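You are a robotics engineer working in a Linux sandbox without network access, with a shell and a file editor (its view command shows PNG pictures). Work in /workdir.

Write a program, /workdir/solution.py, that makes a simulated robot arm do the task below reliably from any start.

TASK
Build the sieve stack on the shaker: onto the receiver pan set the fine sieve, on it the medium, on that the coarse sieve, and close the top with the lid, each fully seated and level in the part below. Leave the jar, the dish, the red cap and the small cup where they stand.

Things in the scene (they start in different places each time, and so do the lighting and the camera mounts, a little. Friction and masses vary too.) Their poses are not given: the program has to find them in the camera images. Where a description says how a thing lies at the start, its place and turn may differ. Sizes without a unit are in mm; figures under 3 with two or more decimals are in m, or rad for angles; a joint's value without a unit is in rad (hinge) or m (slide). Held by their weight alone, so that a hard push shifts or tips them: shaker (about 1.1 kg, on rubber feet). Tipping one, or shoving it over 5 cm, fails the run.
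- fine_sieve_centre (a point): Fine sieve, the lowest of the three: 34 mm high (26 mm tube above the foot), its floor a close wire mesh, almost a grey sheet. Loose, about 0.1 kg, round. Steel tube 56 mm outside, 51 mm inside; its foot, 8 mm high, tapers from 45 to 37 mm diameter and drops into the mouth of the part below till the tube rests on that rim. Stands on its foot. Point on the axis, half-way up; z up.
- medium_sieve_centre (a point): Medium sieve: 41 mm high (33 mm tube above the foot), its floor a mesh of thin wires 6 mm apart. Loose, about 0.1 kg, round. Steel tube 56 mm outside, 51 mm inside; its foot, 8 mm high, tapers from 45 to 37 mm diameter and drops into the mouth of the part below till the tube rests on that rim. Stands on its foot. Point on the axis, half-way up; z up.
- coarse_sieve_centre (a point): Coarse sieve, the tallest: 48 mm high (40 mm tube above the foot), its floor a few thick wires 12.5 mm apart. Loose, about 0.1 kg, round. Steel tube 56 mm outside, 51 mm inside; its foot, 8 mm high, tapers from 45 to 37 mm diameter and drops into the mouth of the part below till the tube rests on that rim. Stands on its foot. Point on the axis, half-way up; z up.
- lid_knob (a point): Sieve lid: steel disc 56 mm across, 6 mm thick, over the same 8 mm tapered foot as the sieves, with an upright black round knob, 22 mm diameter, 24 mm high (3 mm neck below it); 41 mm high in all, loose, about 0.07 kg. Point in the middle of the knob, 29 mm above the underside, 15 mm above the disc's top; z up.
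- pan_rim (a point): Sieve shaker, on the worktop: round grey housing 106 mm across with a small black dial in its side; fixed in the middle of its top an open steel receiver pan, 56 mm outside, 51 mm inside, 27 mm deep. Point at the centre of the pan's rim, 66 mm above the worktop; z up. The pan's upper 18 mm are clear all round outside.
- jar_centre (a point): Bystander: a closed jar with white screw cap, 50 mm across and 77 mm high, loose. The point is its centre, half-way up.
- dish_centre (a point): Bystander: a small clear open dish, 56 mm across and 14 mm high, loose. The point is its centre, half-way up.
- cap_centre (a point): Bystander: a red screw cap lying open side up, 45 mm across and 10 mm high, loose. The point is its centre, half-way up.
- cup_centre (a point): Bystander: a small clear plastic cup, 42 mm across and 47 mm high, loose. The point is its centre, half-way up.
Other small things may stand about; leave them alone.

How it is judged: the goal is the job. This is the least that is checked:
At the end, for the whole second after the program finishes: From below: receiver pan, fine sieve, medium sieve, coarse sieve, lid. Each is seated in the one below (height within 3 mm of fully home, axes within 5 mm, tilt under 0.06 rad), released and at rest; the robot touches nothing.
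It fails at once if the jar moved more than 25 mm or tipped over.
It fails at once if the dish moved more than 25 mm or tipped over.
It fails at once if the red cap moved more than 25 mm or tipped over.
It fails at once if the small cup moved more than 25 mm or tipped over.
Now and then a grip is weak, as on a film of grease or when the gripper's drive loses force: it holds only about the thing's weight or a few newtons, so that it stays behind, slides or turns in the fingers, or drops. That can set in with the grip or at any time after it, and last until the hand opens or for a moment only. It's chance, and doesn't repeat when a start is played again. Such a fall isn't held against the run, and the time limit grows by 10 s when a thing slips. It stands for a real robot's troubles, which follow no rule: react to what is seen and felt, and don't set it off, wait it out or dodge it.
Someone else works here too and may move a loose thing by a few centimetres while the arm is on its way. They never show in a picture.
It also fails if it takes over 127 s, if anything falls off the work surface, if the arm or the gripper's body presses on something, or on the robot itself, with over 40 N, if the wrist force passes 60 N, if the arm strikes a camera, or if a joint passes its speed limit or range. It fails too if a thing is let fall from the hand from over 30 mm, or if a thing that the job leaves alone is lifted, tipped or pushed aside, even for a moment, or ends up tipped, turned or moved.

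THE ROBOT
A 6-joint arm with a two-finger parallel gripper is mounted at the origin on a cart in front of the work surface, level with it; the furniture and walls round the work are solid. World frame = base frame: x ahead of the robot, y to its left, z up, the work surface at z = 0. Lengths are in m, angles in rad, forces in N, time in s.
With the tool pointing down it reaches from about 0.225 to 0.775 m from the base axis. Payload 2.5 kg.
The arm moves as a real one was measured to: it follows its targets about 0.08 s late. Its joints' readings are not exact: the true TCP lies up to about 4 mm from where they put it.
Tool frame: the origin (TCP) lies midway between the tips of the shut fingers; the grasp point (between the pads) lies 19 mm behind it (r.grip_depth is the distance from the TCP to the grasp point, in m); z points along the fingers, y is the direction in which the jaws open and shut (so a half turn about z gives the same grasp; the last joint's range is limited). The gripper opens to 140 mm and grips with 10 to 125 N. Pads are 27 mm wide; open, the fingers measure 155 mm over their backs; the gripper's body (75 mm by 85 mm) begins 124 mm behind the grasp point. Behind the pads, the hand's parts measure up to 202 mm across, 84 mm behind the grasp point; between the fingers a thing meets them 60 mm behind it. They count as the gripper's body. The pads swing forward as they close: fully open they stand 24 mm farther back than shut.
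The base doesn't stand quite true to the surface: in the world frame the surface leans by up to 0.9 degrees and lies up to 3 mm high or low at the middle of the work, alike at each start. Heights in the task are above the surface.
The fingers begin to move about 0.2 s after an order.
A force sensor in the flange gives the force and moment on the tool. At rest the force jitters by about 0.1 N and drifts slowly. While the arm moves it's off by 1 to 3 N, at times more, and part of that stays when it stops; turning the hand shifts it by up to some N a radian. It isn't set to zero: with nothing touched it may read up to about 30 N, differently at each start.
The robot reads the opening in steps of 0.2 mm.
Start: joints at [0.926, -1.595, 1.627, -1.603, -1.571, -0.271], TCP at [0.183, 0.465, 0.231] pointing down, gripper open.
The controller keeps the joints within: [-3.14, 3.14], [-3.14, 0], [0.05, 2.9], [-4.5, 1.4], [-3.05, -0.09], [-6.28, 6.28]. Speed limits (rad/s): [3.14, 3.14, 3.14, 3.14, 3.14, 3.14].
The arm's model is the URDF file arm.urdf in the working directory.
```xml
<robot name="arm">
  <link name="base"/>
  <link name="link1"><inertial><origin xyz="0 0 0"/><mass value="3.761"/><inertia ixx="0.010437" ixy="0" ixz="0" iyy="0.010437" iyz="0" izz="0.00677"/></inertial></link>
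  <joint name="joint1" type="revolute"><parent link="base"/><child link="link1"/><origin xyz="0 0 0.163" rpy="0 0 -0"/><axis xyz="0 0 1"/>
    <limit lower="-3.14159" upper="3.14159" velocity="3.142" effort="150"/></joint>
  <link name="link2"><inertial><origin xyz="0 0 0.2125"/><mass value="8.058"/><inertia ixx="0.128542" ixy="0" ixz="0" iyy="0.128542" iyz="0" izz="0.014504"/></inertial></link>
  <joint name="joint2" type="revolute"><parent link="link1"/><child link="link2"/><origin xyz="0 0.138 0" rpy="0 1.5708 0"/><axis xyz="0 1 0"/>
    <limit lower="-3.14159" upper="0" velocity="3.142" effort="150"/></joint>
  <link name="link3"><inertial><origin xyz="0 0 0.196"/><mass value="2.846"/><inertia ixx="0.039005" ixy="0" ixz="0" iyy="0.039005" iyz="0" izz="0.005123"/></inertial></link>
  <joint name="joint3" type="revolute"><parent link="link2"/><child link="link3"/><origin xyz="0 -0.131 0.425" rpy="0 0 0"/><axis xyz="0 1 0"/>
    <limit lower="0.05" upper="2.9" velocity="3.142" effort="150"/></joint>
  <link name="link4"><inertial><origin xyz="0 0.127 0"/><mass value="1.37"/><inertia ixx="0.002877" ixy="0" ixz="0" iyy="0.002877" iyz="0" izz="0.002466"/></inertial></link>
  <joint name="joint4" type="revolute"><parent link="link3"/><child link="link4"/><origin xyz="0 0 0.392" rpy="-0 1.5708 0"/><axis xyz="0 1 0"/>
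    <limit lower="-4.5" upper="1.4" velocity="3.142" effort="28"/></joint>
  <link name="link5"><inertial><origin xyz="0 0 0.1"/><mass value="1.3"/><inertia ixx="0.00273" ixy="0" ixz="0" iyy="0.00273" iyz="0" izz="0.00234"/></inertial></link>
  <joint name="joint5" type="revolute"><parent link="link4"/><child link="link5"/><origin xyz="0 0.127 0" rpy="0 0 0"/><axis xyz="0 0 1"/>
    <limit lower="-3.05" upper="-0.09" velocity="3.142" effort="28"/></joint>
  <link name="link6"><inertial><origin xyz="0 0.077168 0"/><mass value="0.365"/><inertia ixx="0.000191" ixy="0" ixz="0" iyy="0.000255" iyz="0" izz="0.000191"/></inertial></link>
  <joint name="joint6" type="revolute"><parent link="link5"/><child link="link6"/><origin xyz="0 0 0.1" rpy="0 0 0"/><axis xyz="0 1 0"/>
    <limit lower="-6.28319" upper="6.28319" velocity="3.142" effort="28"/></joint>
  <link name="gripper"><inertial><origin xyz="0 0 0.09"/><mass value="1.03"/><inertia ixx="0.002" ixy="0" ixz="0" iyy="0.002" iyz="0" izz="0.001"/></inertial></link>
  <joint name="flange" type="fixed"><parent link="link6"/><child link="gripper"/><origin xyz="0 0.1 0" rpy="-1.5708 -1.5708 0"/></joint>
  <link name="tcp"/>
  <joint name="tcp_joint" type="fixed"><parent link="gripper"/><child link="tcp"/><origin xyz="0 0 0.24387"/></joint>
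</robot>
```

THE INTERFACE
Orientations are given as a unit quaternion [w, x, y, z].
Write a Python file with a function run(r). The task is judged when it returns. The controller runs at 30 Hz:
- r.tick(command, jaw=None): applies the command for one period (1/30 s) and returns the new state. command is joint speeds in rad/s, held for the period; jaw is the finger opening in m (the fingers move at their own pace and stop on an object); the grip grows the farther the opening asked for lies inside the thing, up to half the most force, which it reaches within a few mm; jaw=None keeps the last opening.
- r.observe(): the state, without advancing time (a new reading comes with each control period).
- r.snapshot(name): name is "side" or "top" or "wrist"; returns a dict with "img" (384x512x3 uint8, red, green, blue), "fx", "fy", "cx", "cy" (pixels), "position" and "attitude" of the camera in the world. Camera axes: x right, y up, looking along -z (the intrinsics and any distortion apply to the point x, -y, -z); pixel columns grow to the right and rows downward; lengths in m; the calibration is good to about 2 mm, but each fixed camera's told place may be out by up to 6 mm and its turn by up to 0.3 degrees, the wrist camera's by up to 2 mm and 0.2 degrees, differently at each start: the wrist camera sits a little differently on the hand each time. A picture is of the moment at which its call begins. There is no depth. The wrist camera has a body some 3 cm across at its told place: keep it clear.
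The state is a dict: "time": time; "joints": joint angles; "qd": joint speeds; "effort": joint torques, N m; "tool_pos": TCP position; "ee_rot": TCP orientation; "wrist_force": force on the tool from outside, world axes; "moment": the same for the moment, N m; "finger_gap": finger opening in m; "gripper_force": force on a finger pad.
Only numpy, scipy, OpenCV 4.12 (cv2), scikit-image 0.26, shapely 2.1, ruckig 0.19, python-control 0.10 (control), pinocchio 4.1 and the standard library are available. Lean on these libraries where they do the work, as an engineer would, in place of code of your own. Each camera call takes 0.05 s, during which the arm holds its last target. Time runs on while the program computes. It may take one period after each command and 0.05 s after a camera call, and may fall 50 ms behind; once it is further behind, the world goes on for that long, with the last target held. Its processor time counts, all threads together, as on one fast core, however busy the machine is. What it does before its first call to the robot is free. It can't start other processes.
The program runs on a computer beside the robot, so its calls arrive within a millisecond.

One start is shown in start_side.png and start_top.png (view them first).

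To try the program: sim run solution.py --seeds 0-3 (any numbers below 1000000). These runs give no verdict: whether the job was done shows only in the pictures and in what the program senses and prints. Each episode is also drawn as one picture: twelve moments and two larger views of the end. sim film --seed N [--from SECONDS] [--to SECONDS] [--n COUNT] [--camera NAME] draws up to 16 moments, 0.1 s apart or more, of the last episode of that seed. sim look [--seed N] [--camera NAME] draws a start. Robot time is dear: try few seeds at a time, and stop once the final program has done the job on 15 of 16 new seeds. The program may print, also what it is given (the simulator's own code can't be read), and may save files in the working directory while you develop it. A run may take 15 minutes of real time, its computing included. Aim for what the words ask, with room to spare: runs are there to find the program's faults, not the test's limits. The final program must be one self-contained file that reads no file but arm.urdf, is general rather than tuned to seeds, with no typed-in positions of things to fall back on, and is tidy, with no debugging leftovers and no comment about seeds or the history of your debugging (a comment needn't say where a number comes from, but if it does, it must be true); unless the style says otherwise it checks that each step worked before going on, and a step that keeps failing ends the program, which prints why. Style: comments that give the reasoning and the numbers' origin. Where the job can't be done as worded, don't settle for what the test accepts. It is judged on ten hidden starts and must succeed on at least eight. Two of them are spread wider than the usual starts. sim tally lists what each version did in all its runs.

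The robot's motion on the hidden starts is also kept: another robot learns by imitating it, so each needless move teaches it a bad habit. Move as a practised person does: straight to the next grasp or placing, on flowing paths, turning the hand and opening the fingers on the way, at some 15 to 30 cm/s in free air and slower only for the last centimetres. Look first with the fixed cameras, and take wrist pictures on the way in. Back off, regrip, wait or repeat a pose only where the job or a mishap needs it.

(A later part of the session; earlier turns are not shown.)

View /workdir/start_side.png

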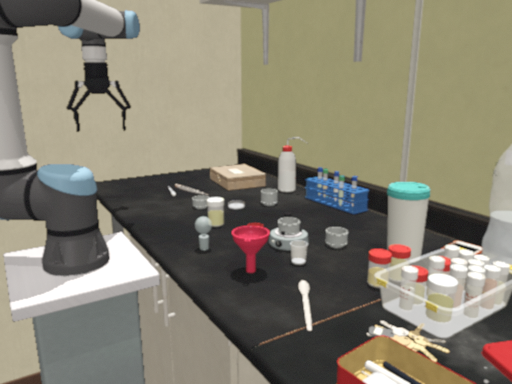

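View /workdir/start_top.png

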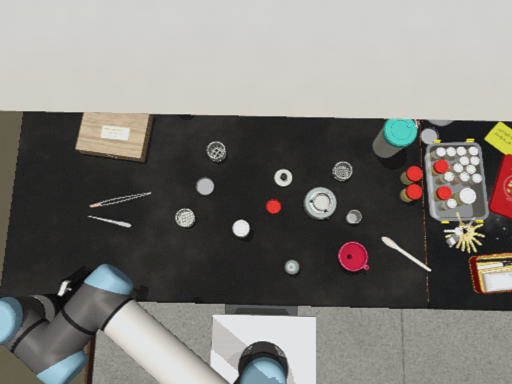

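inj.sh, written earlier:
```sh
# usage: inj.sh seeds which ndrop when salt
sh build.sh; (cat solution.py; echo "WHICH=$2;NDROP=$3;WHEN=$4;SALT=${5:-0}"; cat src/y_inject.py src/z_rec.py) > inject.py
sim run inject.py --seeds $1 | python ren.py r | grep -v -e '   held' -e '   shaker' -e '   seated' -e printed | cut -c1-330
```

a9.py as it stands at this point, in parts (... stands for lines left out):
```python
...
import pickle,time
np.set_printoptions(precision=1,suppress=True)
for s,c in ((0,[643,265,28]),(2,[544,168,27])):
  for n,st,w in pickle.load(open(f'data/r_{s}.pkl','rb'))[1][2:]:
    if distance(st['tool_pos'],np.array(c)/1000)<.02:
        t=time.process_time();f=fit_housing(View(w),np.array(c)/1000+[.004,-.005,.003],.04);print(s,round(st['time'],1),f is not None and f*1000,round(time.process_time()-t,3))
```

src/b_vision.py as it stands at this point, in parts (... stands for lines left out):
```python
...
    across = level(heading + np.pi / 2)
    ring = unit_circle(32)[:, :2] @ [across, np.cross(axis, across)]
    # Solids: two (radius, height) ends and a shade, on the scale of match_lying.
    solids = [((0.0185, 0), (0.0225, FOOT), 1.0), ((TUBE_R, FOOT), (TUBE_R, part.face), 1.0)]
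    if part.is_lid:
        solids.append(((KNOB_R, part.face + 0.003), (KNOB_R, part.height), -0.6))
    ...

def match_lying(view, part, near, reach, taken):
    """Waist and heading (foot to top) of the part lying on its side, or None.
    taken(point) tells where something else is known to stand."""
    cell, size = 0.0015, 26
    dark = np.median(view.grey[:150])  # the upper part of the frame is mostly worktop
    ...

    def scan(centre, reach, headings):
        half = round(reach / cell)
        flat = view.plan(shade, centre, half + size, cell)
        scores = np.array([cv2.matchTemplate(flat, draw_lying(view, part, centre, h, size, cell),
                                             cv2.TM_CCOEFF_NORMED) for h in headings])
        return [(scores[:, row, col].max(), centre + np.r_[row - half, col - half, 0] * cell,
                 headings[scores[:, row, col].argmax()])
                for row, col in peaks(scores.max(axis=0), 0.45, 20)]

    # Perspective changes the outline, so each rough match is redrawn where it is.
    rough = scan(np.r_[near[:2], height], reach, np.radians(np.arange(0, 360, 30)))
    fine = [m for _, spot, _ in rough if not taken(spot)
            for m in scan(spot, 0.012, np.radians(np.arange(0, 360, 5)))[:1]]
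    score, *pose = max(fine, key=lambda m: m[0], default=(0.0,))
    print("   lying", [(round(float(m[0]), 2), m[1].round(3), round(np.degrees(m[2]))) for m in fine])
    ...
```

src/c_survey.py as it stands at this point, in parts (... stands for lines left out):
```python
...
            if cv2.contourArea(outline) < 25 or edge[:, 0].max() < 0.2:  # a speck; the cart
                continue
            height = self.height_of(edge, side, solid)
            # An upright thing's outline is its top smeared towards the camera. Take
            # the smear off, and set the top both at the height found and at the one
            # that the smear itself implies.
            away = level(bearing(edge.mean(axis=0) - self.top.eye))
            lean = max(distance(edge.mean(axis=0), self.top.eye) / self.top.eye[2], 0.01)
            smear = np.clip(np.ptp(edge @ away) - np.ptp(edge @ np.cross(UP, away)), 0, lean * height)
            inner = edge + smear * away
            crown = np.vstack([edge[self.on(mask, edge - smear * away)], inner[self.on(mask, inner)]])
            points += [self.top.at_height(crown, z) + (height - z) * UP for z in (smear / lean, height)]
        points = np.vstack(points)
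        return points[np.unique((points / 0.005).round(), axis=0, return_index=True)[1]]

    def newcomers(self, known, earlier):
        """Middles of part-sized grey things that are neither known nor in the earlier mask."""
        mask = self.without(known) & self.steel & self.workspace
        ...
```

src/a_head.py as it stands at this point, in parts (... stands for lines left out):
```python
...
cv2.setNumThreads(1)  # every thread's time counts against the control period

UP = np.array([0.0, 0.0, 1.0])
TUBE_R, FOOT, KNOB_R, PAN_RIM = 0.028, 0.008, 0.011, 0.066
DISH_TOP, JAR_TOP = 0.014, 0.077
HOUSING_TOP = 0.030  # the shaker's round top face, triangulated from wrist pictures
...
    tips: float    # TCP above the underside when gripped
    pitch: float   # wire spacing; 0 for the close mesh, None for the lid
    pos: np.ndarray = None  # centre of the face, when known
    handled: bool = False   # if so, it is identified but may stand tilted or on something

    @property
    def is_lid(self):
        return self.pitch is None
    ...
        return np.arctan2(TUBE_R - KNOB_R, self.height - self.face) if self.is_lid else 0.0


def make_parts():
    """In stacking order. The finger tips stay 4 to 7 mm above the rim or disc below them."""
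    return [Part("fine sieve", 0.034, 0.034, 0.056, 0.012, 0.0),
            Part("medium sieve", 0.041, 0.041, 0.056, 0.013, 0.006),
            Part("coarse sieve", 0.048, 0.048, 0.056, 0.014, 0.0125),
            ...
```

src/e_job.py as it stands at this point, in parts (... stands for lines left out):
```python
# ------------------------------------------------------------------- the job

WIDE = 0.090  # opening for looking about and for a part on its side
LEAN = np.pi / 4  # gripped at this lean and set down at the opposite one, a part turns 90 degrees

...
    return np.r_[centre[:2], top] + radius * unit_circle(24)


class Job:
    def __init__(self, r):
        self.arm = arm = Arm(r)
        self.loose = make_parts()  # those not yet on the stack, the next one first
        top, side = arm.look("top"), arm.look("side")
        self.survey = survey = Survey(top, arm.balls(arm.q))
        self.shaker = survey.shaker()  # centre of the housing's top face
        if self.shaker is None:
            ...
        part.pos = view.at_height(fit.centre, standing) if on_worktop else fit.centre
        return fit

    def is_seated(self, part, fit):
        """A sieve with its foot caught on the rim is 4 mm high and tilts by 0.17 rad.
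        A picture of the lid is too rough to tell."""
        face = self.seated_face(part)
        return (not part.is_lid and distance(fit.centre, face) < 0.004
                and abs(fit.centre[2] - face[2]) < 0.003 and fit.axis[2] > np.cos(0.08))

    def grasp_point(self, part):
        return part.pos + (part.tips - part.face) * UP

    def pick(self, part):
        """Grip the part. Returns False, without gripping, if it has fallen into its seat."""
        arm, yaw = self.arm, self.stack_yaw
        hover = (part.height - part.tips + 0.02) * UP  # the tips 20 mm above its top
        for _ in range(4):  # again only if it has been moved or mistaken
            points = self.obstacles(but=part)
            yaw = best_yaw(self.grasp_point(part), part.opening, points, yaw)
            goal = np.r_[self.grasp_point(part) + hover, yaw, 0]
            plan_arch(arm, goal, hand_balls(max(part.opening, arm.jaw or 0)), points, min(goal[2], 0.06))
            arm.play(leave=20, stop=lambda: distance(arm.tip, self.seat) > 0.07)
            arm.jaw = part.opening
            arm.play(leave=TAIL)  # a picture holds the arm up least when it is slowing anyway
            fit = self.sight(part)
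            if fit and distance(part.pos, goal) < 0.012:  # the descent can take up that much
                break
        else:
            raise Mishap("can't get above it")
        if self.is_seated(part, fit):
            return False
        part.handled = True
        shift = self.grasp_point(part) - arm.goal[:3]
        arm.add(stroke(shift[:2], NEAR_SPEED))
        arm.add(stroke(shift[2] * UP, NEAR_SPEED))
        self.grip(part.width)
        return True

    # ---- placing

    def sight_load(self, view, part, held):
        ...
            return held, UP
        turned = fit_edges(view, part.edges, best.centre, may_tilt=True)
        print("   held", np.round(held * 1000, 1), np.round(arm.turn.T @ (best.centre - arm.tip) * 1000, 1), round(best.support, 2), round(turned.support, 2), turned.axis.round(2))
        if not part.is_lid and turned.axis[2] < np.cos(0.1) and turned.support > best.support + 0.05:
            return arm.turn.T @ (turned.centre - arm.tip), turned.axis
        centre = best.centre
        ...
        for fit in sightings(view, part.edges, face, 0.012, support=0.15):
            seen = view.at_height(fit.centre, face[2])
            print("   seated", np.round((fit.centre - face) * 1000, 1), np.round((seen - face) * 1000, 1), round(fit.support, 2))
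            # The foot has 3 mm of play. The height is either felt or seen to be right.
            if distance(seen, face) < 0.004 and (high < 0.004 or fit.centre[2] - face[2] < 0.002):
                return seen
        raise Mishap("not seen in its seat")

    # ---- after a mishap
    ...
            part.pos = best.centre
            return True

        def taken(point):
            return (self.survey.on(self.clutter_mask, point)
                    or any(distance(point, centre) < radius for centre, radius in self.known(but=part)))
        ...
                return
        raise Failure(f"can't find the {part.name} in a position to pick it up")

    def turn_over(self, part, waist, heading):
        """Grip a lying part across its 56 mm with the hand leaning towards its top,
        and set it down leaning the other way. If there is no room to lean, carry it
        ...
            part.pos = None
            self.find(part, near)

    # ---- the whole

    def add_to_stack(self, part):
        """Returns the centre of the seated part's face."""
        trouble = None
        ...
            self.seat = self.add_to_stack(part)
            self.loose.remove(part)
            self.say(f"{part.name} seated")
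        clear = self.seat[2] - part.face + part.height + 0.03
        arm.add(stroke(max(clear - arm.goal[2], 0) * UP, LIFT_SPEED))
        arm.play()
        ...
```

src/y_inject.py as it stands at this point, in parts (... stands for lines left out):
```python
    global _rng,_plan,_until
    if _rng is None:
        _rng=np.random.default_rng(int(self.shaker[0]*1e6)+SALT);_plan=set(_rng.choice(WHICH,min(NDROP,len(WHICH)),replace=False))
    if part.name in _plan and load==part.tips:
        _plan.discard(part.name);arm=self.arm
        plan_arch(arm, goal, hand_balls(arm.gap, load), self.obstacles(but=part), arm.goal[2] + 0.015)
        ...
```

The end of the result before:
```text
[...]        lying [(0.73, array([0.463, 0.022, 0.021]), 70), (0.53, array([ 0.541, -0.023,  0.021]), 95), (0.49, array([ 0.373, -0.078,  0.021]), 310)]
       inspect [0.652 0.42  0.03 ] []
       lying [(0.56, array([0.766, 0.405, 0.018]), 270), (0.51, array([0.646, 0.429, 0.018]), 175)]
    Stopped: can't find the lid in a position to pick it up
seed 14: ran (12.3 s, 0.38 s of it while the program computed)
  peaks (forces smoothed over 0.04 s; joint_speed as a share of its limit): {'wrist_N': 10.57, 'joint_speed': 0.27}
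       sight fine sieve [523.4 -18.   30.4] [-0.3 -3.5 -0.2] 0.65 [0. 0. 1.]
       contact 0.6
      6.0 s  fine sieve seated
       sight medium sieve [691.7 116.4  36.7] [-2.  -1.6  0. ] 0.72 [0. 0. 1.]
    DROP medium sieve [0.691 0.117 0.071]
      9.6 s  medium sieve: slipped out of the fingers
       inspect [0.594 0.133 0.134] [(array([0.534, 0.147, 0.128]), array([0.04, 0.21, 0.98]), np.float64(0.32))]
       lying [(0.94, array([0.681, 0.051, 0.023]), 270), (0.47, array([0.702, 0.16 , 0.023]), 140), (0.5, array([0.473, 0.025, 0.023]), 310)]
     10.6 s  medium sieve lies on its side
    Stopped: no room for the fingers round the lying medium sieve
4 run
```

```bash
cd /workdir; cat > show2.py <<'E'
import pickle,cv2,numpy as np,sys
ims=[]
for a in sys.argv[1:]:
    s,t0,t1=a.split(':');log,shots=pickle.load(open(f'data/r_{s}.pkl','rb'))
    for n,st,w in shots:
        if float(t0)<=st['time']<=float(t1):
            im=w['img'] if n!='wrist' else cv2.resize(w['img'][20:290,80:440],(512,384),interpolation=cv2.INTER_CUBIC)
            im=im.copy();cv2.putText(im,'%s %.1f'%(s,st['time']),(5,25),0,.8,(255,255,0),2);ims.append(im)
ims+=[ims[0]*0]*(-len(ims)%4)
cv2.imwrite('m.png',np.vstack([np.hstack(ims[i:i+4]) for i in range(0,len(ims),4)])[...,::-1])
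E
python show2.py 11:20:23 11:28:33 11:39:47 12:29:31 12:43:51 13:26:30 14:10:12; ls -t pics | head -4
```

View /workdir/m.png

```text
film_57_14.png
film_57_13.png
film_57_12.png
film_57_11.png
```

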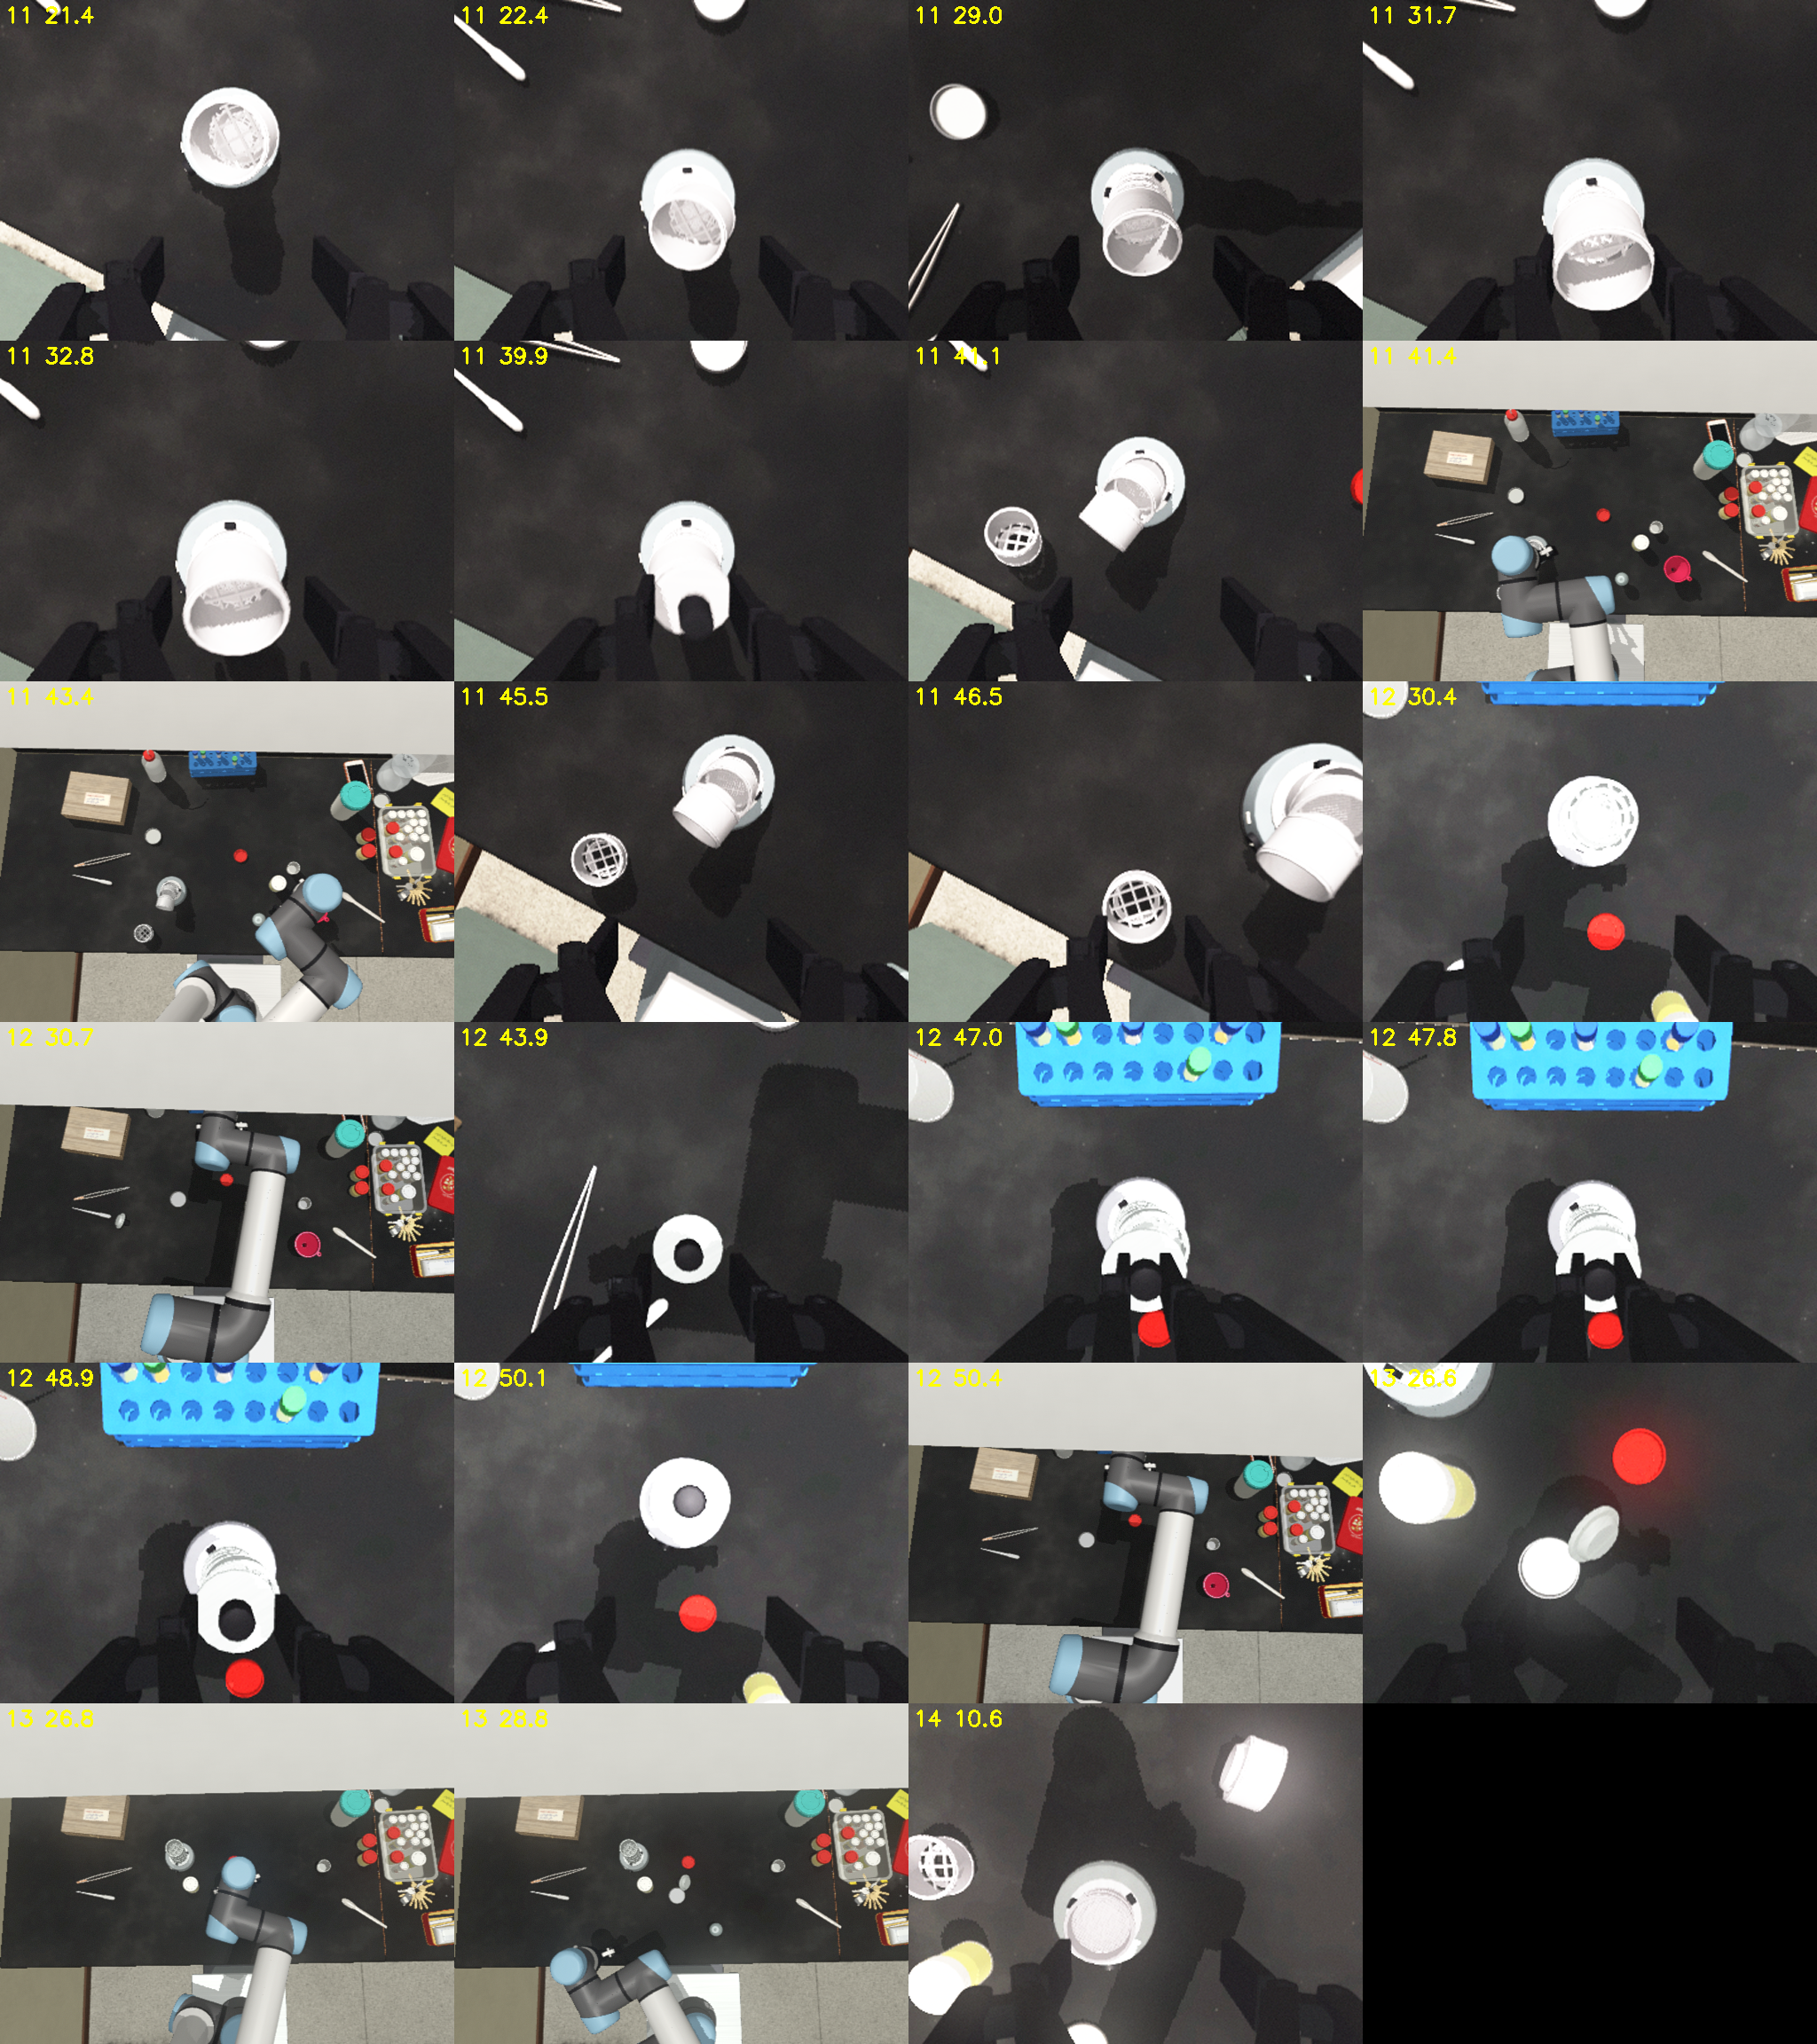

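```bash
cd /workdir; cat > ed.py <<'E'
def sub(f,pairs):
    s=open(f).read()
    for a,b in pairs:
        if isinstance(a,tuple):
            i=s.index(a[0]);j=s.index(a[1],i);s=s[:i]+b+s[j:]
        else:
            assert a in s,a; s=s.replace(a,b)
    open(f,'w').write(s)
E
python - <<'E'
from ed import sub
sub('src/b_vision.py',[("taken(point) tells where","taken(points) tells where"),
("        flat = view.plan(shade, centre, half + size, cell)\n",'''        flat = view.plan(shade, centre, half + size, cell)
        cells = np.argwhere(flat > 0)
        others = taken(centre + np.c_[cells - half - size, np.zeros(len(cells))] * cell)
        flat[tuple(cells[others].T)] = 0
'''),
("in rough if not taken(spot)\n            for m in","in rough[:4] for m in"),
])
sub('src/c_survey.py',[
(("            # An upright thing's outline","        points = np.vstack(points)"),'''            # An upright thing's outline is its top smeared towards the camera. Take
            # the smear off, and set the top at the height that the smear implies.
            middle = edge.mean(axis=0)
            away = level(bearing(middle - self.top.eye))
            lean = max(distance(middle, self.top.eye) / self.top.eye[2], 0.01)
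            smear = np.clip(np.ptp(edge @ away) - np.ptp(edge @ np.cross(UP, away)), 0, lean * height)
            inner = edge + smear * away
            crown = np.vstack([edge[self.on(mask, edge - smear * away)], inner[self.on(mask, inner)]])
            levels = [smear / lean]
            if self.on(self.workspace, middle):  # a wide top, as on a funnel, shows no smear
                levels.append(height)
            points += [self.top.at_height(crown, z) + (height - z) * UP for z in levels]
''')])
sub('src/a_head.py',[("    handled: bool = False   # if so, it is identified but may stand tilted or on something\n",
"    handled: bool = False   # if so, it is identified but may stand tilted or on something\n    mishaps: int = 0\n")])
sub('src/e_job.py',[
("        self.loose = make_parts()  # those not yet on the stack, the next one first\n","        self.loose = make_parts()  # those not yet on the stack, the next one first\n        self.stacked = []  # (part, the seat it went onto)\n"),
(("    def is_seated(","    # ---- placing"),'''    def is_seated(self, part, fit):
        """A sieve with its foot caught on the rim is 4 mm high and tilts by 0.17 rad.
        A picture of the lid is too rough to tell."""
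        face = self.seated_face(part)
        return (not part.is_lid and not is_crooked(fit)
                and distance(fit.centre, face) < 0.004 and abs(fit.centre[2] - face[2]) < 0.0035)

    def grasp_point(self, part):
        return part.pos + (part.tips - part.face) * UP

    def approach(self, part):
        """Come down to 20 mm above the part, and return its fit from there."""
        arm, yaw = self.arm, self.stack_yaw
        hover = (part.height - part.tips + 0.02) * UP
        for _ in range(4):  # again only if it has been moved or mistaken
            points = self.obstacles(but=part)
            yaw = best_yaw(self.grasp_point(part), part.opening, points, yaw)
            goal = np.r_[self.grasp_point(part) + hover, yaw, 0]
            plan_arch(arm, goal, hand_balls(max(part.opening, arm.jaw or 0)), points, min(goal[2], 0.06))
            arm.play(leave=20, stop=lambda: distance(arm.tip, self.seat) > 0.07)
            arm.jaw = part.opening
            arm.play(leave=TAIL)  # a picture holds the arm up least when it is slowing anyway
            fit = self.sight(part)
            if fit and distance(part.pos, goal) < 0.012:  # the descent can take up that much
                return fit
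        raise Mishap("can't get above it")

    def pick(self, part):
        arm = self.arm
        part.handled = True
        shift = self.grasp_point(part) - arm.goal[:3]
        arm.add(stroke(shift[:2], NEAR_SPEED))
        arm.add(stroke(shift[2] * UP, NEAR_SPEED))
        self.grip(part.width)

'''),
("class Job:",'''def is_crooked(fit):
    return fit.axis[2] < np.cos(0.09)  # level rims come out at up to 0.07 rad


class Job:'''),
("turned.axis[2] < np.cos(0.1) and","is_crooked(turned) and"),
(("            # The foot has 3 mm of play.","        raise Mishap(\"not seen in"),'''            turned = fit_edges(view, part.edges, fit.centre, may_tilt=True)
            if not part.is_lid and is_crooked(turned) and turned.support > fit.support + 0.05:
                break
            # The foot has 3 mm of play. The height is either felt or seen to be right.
            if distance(seen, face) < 0.004 and (high < 0.004 or fit.centre[2] - face[2] < 0.002):
                return seen
'''),
(("        def taken(point):","        lying ="),'''        def taken(points):
            centres, sizes = zip(*self.known(but=part))
            apart = cdist(points[:, :2], np.array(centres)[:, :2])
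            return self.survey.on(self.clutter_mask, points) | (apart < np.array(sizes) - 0.004).any(axis=1)

'''),
(("    def turn_over(","    # ---- the whole"),'''    def fits(self, pose, points, least):
        return (room(posed(hand_balls(WIDE), pose[None]), points)[0] > least
                and self.arm.can_reach(pose, points))

    def free_place(self, part, height, pitches):
        """The nearest clear spot on the worktop, this high above it, and a yaw at which
        the hand has room there at each of these pitches."""
        here, points = self.arm.goal, self.obstacles(but=part)
        spots = here[:2] + np.mgrid[-8:9, -8:9].reshape(2, -1).T * 0.03
        spots = spots[(cdist(spots, points[:, :2]).min(axis=1) > 0.055)
                      & (np.abs(np.hypot(*spots.T) - 0.52) < 0.18) & (spots[:, 0] > 0.3)]  # well within reach
        options = [(np.r_[s, self.ground(s) + height], bearing(s) + turn)
                   for s in spots for turn in np.radians(np.arange(-90, 91, 30))]
        for spot, yaw in sorted(options, key=lambda o: distance(o[0], here) + 0.06 * abs(o[1] - here[3])):
            if all(self.fits(waist_pose(spot, yaw, pitch), points, MARGIN) for pitch in pitches):
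                return spot, yaw
        raise Failure(f"no free place to set the {part.name} down")

    def move_by_waist(self, part, grasp, height, pitches):
        """Grip the part across its 56 mm and set it down, at the first of the pitches,
        on a free place with its waist this high. Returns that place."""
        arm = self.arm
        plan_arch(arm, grasp + [0, 0, 0.05, 0, 0], hand_balls(WIDE), self.obstacles(but=part))
        spot, yaw = self.free_place(part, height, pitches)
        arm.jaw = WIDE
        arm.play(leave=TAIL)
        arm.add(stroke(-0.05 * UP, NEAR_SPEED))
        self.grip(2 * TUBE_R)
        down = waist_pose(spot, yaw, pitches[0])
        self.carry(down + [0, 0, 0.025, 0, 0], 0.028, part)
        self.feel_down(down[2])
        self.release(WIDE)
        return spot

    def turn_over(self, part, waist, heading):
        """Grip a lying part with the hand leaning towards its top, and set it down
        leaning the other way. If there is no room to lean, carry it as it lies to
        where there is. Returns where it was put."""
        points = self.obstacles(but=part)
        side = 1 if level(heading) @ waist > 0 else -1  # the camera's side faces away from the base
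        yaw = bearing(side * level(heading))
        leaning, straight = waist_pose(waist, yaw, side * LEAN), waist_pose(waist, yaw, 0)
        print("   turn", leaning.round(3), room(posed(hand_balls(WIDE), np.array([leaning, straight])), points), self.arm.can_reach(leaning, points))
        if self.fits(leaning, points, 0.008):
            # Turned by 90 degrees, the lid still tilts by its droop; it falls upright from there.
            return self.move_by_waist(part, leaning, part.waist_when_tilted(part.droop), [-side * LEAN])
        if self.fits(straight, points, 0.002):
            return self.move_by_waist(part, straight, waist[2] - worktop(waist), [0, LEAN, -LEAN])
        raise Failure(f"no room for the fingers round the lying {part.name}")

    def set_aside(self, part, fit):
        """Move a crooked sieve to the worktop, where it falls level. The jaws
        close across its tilt, as that is where it is 56 mm wide."""
        self.say(f"{part.name} stands crooked")
        waist = fit.centre - (part.face - part.waist) * fit.axis
        yaw = bearing(fit.axis * np.sign(fit.axis[:2] @ waist[:2]))
        height = part.waist_when_tilted(np.arccos(fit.axis[2]))
        spot = self.move_by_waist(part, waist_pose(waist, yaw, 0), height, [0])
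        part.pos = np.r_[spot[:2], self.ground(spot) + part.face]
        self.doubt_stack(waist)

    def doubt_stack(self, spot):
        """After trouble at this spot the stack's top part may have been knocked. If so
        near, count it as loose again: it is looked at next, and reseated if need be."""
        if self.stacked and distance(spot, self.seat) < 0.1:
            top, seat = self.stacked.pop()
            top.pos, self.seat = self.seat, seat
            self.loose.insert(0, top)

    def recover(self, part):
        """Stop, open the hand (it holds nothing by now) and find the part again."""
        arm = self.arm
        arm.brake()
        near = (arm.tip + arm.goal[:3]) / 2  # a part that left the hand flies on a little
        closed = arm.jaw is not None and arm.jaw < 2 * TUBE_R
        arm.jaw = WIDE
        if closed and part.pos is not None and np.linalg.norm(arm.tip - self.grasp_point(part)) < 0.04:
            # It stayed behind, within reach of the picture that the approach takes anyway.
            arm.add(stroke(max(self.grasp_point(part)[2] + 0.055 - arm.goal[2], 0) * UP, LIFT_SPEED))
            return
        part.pos = None
        self.find(part, near)
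        if distance(part.pos, self.seat) > 0.04:
            self.doubt_stack(near)

'''),
("def is_crooked",'''def waist_pose(waist, yaw, pitch):
    """With a part's waist only 8 mm inside the tips, they stay off the worktop when leaning."""
    pose = np.r_[waist, yaw, pitch]
    pose[:3] += 0.008 * attitude(pose)[:, 2]
    return pose


def is_crooked'''),
(("    def add_to_stack(","        clear = self.seat[2]"),'''    def advance(self):
        """Deal with the next loose part."""
        part = self.loose[0]
        if part.pos is None:
            self.find(part, None)
        fit = self.approach(part)
        if self.is_seated(part, fit):
            face = np.r_[fit.centre[:2], self.seated_face(part)[2]]
        elif is_crooked(fit):
            return self.set_aside(part, fit)
        else:
            self.pick(part)
            face = self.place(part)
        self.stacked.append((self.loose.pop(0), self.seat))
        self.seat = face
        self.say(f"{part.name} seated")

    def run(self):
        arm, trouble = self.arm, False
        while self.loose:
            try:
                if trouble:
                    self.recover(self.loose[0])
                trouble = False
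                self.advance()
            except Mishap as why:
                part, trouble = self.loose[0], True
                part.mishaps += 1
                self.say(f"{part.name}: {why}")
                if part.mishaps > 4:
                    raise Failure(f"the {part.name} keeps failing: {why}")
            if arm.state["time"] > TIME_LIMIT and self.loose:
                raise Failure(f"out of time at the {self.loose[0].name}")
        part = self.stacked[-1][0]
'''),
("WIDE = 0.090","TIME_LIMIT = 127.0\nWIDE = 0.090"),
("        closed = arm.jaw is not None and arm.jaw < 2 * TUBE_R\n        arm.jaw = WIDE\n","        closed = arm.jaw is not None and arm.jaw < part.width\n        arm.jaw = part.opening if closed else WIDE\n"),
])
sub('src/a_head.py',[("\n\ndef make_parts",'''
    def waist_when_tilted(self, tilt):
        """Height of the waist when the part stands on the edge of its foot."""
        return self.waist * np.cos(tilt) + SOLE_R * np.sin(tilt)


def make_parts'''),("TUBE_R, FOOT, KNOB_R, PAN_RIM = 0.028, 0.008, 0.011, 0.066","TUBE_R, KNOB_R, PAN_RIM = 0.028, 0.011, 0.066\nFOOT, FOOT_R, SOLE_R = 0.008, 0.0225, 0.0185  # the foot's height, and its radius at the top and below")])
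sub('src/b_vision.py',[("((0.0185, 0), (0.0225, FOOT), 1.0)","((SOLE_R, 0), (FOOT_R, FOOT), 1.0)")])
E
sed -i 's/if part.name in _plan and load==part.tips/if part.name in _plan and load==part.tips/' src/y_inject.py
sh inj.sh 11-14 "['medium sieve','coarse sieve','lid']" 2 "(.35,.75)" | cut -c1-220
```

```text
seed 11: ran (29.52 s, 1.08 s of it while the program computed)
  peaks (forces smoothed over 0.04 s; joint_speed as a share of its limit): {'wrist_N': 11.98, 'joint_speed': 0.58}
       sight fine sieve [562.5 119.7  26.8] [ 6.6  1.2 -2.5] 0.67 [0. 0. 1.]
       contact 0.7
      5.9 s  fine sieve seated
       sight medium sieve [ 546.2 -128.3   41.1] [1.4 1.3 2.2] 0.35 [0. 0. 1.]
    DROP medium sieve [0.449 0.086 0.131]
     10.6 s  medium sieve: slipped out of the fingers
       inspect [0.41  0.175 0.13 ] [(array([0.424, 0.119, 0.036]), array([ 0.02, -0.02,  1.  ]), np.float64(0.72)), (array([0.422, 0.122, 0.045]), array([-0.29,  0.09,  0.95]), np.float64(0.61)), (array([0.42 , 0.124, 0.
       sight fine sieve [389.8 219.9  83.7] [0.5 0.8 0.4] 0.49 [-0.02  0.03  1.  ]
     12.8 s  fine sieve seated
       sight medium sieve [424.6 119.4  33.6] [ 1.1  0.3 -2.5] 0.82 [ 0.01 -0.    1.  ]
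       contact 3.0
     17.0 s  medium sieve seated
       sight coarse sieve [582.8 212.5  39.5] [ 2.7  1.2 -2.9] 0.7 [0. 0. 1.]
    DROP coarse sieve [0.452 0.217 0.165]
     21.1 s  coarse sieve: slipped out of the fingers
       inspect [0.393 0.219 0.153] []
       lying [(0.64, array([0.471, 0.198, 0.022]), 240), (0.65, array([0.366, 0.296, 0.022]), 280), (0.62, array([0.448, 0.324, 0.022]), 155), (0.5, array([0.502, 0.266, 0.022]), 245)]
       inspect [0.648 0.418 0.03 ] []
       lying [(0.62, array([0.585, 0.487, 0.02 ]), 355), (0.6, array([0.658, 0.422, 0.02 ]), 265), (0.57, array([0.576, 0.415, 0.02 ]), 355), (0.56, array([0.662, 0.344, 0.02 ]), 80)]
    Stopped: can't find the coarse sieve in a position to pick it up
seed 12: ran (47.02 s, 1.42 s of it while the program computed)
  peaks (forces smoothed over 0.04 s; joint_speed as a share of its limit): {'wrist_N': 9.63, 'joint_speed': 0.57}
       sight fine sieve [647.2 233.8  29.8] [-1.3 -1.4  1.4] 0.66 [0. 0. 1.]
       contact 1.0
      5.7 s  fine sieve seated
       sight medium sieve [571.5 110.1  37. ] [-4.6 -2.8  0.6] 0.65 [0. 0. 1.]
       contact 0.3
     10.4 s  medium sieve seated
       sight coarse sieve [ 596.6 -245.3   49.2] [-2.8  0.5  1.9] 0.81 [0. 0. 1.]
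    DROP coarse sieve [ 0.619 -0.179  0.095]
     14.2 s  coarse sieve: slipped out of the fingers
       inspect [ 0.651 -0.083  0.156] []
       lying [(0.96, array([ 0.66 , -0.173,  0.026]), 280), (0.68, array([0.565, 0.024, 0.026]), 215), (0.63, array([ 0.546, -0.086,  0.026]), 70), (0.54, array([ 0.633, -0.092,  0.026]), 145)]
     15.4 s  coarse sieve lies on its side
       turn [ 0.659 -0.167  0.02  -1.396  0.785] [-0.02583647  0.09242475] False
       inspect [ 0.63  -0.143  0.027] []
       lying [(0.98, array([ 0.63 , -0.143,  0.026]), 320), (0.54, array([ 0.723, -0.212,  0.026]), 130), (0.5, array([ 0.607, -0.24 ,  0.026]), 85), (0.48, array([ 0.52 , -0.089,  0.026]), 320)]
     21.7 s  coarse sieve lies on its side
       turn [ 0.625 -0.139  0.021 -0.698  0.785] [0.06387049 0.1465042 ] True
       inspect [ 0.625 -0.139  0.028] [(array([ 0.627, -0.138,  0.047]), array([-0.03, -0.01,  1.  ]), np.float64(1.0))]
       sight coarse sieve [ 627.3 -136.6   47.3] [0.8 1.  0.5] 0.78 [0.01 0.01 1.  ]
       contact 0.1
     34.7 s  coarse sieve seated
       sight lid [538.3 291.    7.3] [-4.3 -3.1 -0.1] 0.9 [0. 0. 1.]
    DROP lid [0.657 0.108 0.192]
     39.0 s  lid: slipped out of the fingers
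       inspect [0.692 0.054 0.208] []
       lying [(0.59, array([0.789, 0.175, 0.022]), 355), (0.51, array([ 0.696, -0.041,  0.022]), 255), (0.51, array([0.707, 0.156, 0.022]), 270), (0.49, array([0.665, 0.051, 0.022]), 180)]
       inspect [0.654 0.42  0.03 ] []
       lying [(0.5, array([0.67 , 0.418, 0.018]), 260), (0.53, array([0.746, 0.346, 0.018]), 300), (0.47, array([0.724, 0.316, 0.018]), 145)]
    Stopped: can't find the lid in a position to pick it up
seed 13: ran (42.83 s, 0.63 s of it while the program computed)
  peaks (forces smoothed over 0.04 s; joint_speed as a share of its limit): {'wrist_N': 12.84, 'joint_speed': 0.39}; upsets: ['fine_sieve was moved 32 mm at 0.7 s']
       sight fine sieve [359.1 298.3  26.6] [-23.5 -29.7   0. ] 0.6 [0. 0. 1.]
       sight fine sieve [359.1 298.3  26.8] [-0.   0.   0.2] 0.65 [0. 0. 1.]
       contact 0.6
      5.4 s  fine sieve seated
       sight medium sieve [ 512.3 -205.4   40.4] [0.8 1.9 0.7] 0.78 [0. 0. 1.]
    DROP medium sieve [ 0.529 -0.058  0.133]
      9.9 s  medium sieve: slipped out of the fingers
       inspect [0.54  0.042 0.134] []
       lying [(0.56, array([0.549, 0.011, 0.024]), 80), (0.51, array([0.432, 0.045, 0.024]), 160), (0.5, array([ 0.48 , -0.012,  0.024]), 55), (0.48, array([ 0.456, -0.079,  0.024]), 325)]
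       inspect [0.66  0.141 0.03 ] [(array([0.654, 0.139, 0.038]), array([ 0.03, -0.09,  1.  ]), np.float64(0.82)), (array([0.656, 0.136, 0.076]), array([ 0.49, -0.07,  0.87]), np.float64(0.31))]
       sight medium sieve [653.7 138.4  36.8] [-0.7 -0.6 -1.4] 0.58 [-0.02  0.02  1.  ]
       contact 0.9
     16.8 s  medium sieve seated
       sight coarse sieve [715.2  -1.7  45. ] [-2.1  0.7 -0.1] 0.51 [0. 0. 1.]
       contact 0.6
     22.0 s  coarse sieve seated
       sight lid [ 387.9 -211.9   14.1] [ 2.  -0.1  1.9] 0.96 [0. 0. 1.]
    DROP lid [ 0.438 -0.091  0.142]
     26.5 s  lid: slipped out of the fingers
       inspect [0.477 0.002 0.202] []
       lying [(0.93, array([ 0.54 , -0.107,  0.022]), 200), (0.56, array([ 0.4  , -0.038,  0.022]), 170), (0.61, array([ 0.358, -0.119,  0.022]), 310), (0.47, array([0.406, 0.025, 0.022]), 225)]
     27.7 s  lid lies on its side
       turn [ 0.545 -0.105  0.016  0.349 -0.785] [0.03924919 0.03703477] True
       inspect [ 0.545 -0.105  0.017] [(array([ 0.561, -0.102,  0.014]), array([0., 0., 1.]), np.float64(0.99))]
       sight lid [ 561.7 -101.6   15. ] [0.3 0.2 0.8] 0.93 [0. 0. 1.]
       contact 0.2
     40.7 s  lid seated
seed 14: ran (49.68 s, 1.29 s of it while the program computed)
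  peaks (forces smoothed over 0.04 s; joint_speed as a share of its limit): {'wrist_N': 21.87, 'joint_speed': 0.56}
       sight fine sieve [523.4 -17.9  30.5] [-0.3 -3.5 -0.2] 0.63 [0. 0. 1.]
       contact 0.6
      6.0 s  fine sieve seated
       sight medium sieve [691.7 116.4  36.4] [-2.  -1.7 -0.2] 0.72 [0. 0. 1.]
    DROP medium sieve [0.663 0.121 0.059]
      9.1 s  medium sieve: slipped out of the fingers
       inspect [0.569 0.137 0.119] []
       lying [(0.93, array([0.6  , 0.071, 0.023]), 260), (0.49, array([0.531, 0.173, 0.023]), 65), (0.51, array([0.674, 0.16 , 0.023]), 135), (0.57, array([0.45 , 0.232, 0.023]), 125)]
     10.3 s  medium sieve lies on its side
       turn [ 0.601  0.077  0.017  1.396 -0.785] [0.00823266 0.00695296] True
       inspect [0.631 0.047 0.021] [(array([0.629, 0.039, 0.038]), array([ 0.09, -0.03,  1.  ]), np.float64(0.88))]
       sight fine sieve [520.6 146.2  90. ] [0.5 0.4 3.3] 0.47 [-0.02 -0.04  1.  ]
     19.8 s  fine sieve seated
       sight medium sieve [628.7  38.7  37.7] [-0.5 -0.6 -0.6] 0.76 [ 0. -0.  1.]
       contact 0.6
     24.1 s  medium sieve seated
       sight coarse sieve [520.4 311.1  41.1] [-2. -1.  0.] 0.73 [0. 0. 1.]
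       contact 0.7
     28.9 s  coarse sieve seated
       sight lid [ 654.7 -192.9   14.6] [-2.8  0.7  1.8] 0.97 [0. 0. 1.]
    DROP lid [ 0.603 -0.063  0.149]
     33.2 s  lid: slipped out of the fingers
       inspect [0.566 0.031 0.205] []
       lying [(0.55, array([0.543, 0.023, 0.022]), 355), (0.47, array([0.536, 0.107, 0.022]), 290)]
       inspect [ 0.585 -0.093  0.03 ] []
       lying [(0.9, array([ 0.583, -0.101,  0.023]), 315), (0.61, array([ 0.477, -0.017,  0.023]), 190), (0.56, array([ 0.493, -0.177,  0.023]), 110), (0.53, array([ 0.649, -0.093,  0.023]), 110)]
     39.5 s  lid lies on its side
       turn [ 0.579 -0.097  0.017 -0.785  0.785] [0.0479385  0.05825656] True
       inspect [ 0.579 -0.097  0.017] []
       lying [(0.7, array([ 0.57 , -0.095,  0.023]), 255), (0.61, array([0.477, 0.016, 0.023]), 95), (0.49, array([ 0.486, -0.193,  0.023]), 135)]
    Stopped: can't find the lid in a position to pick it up
4 run
```

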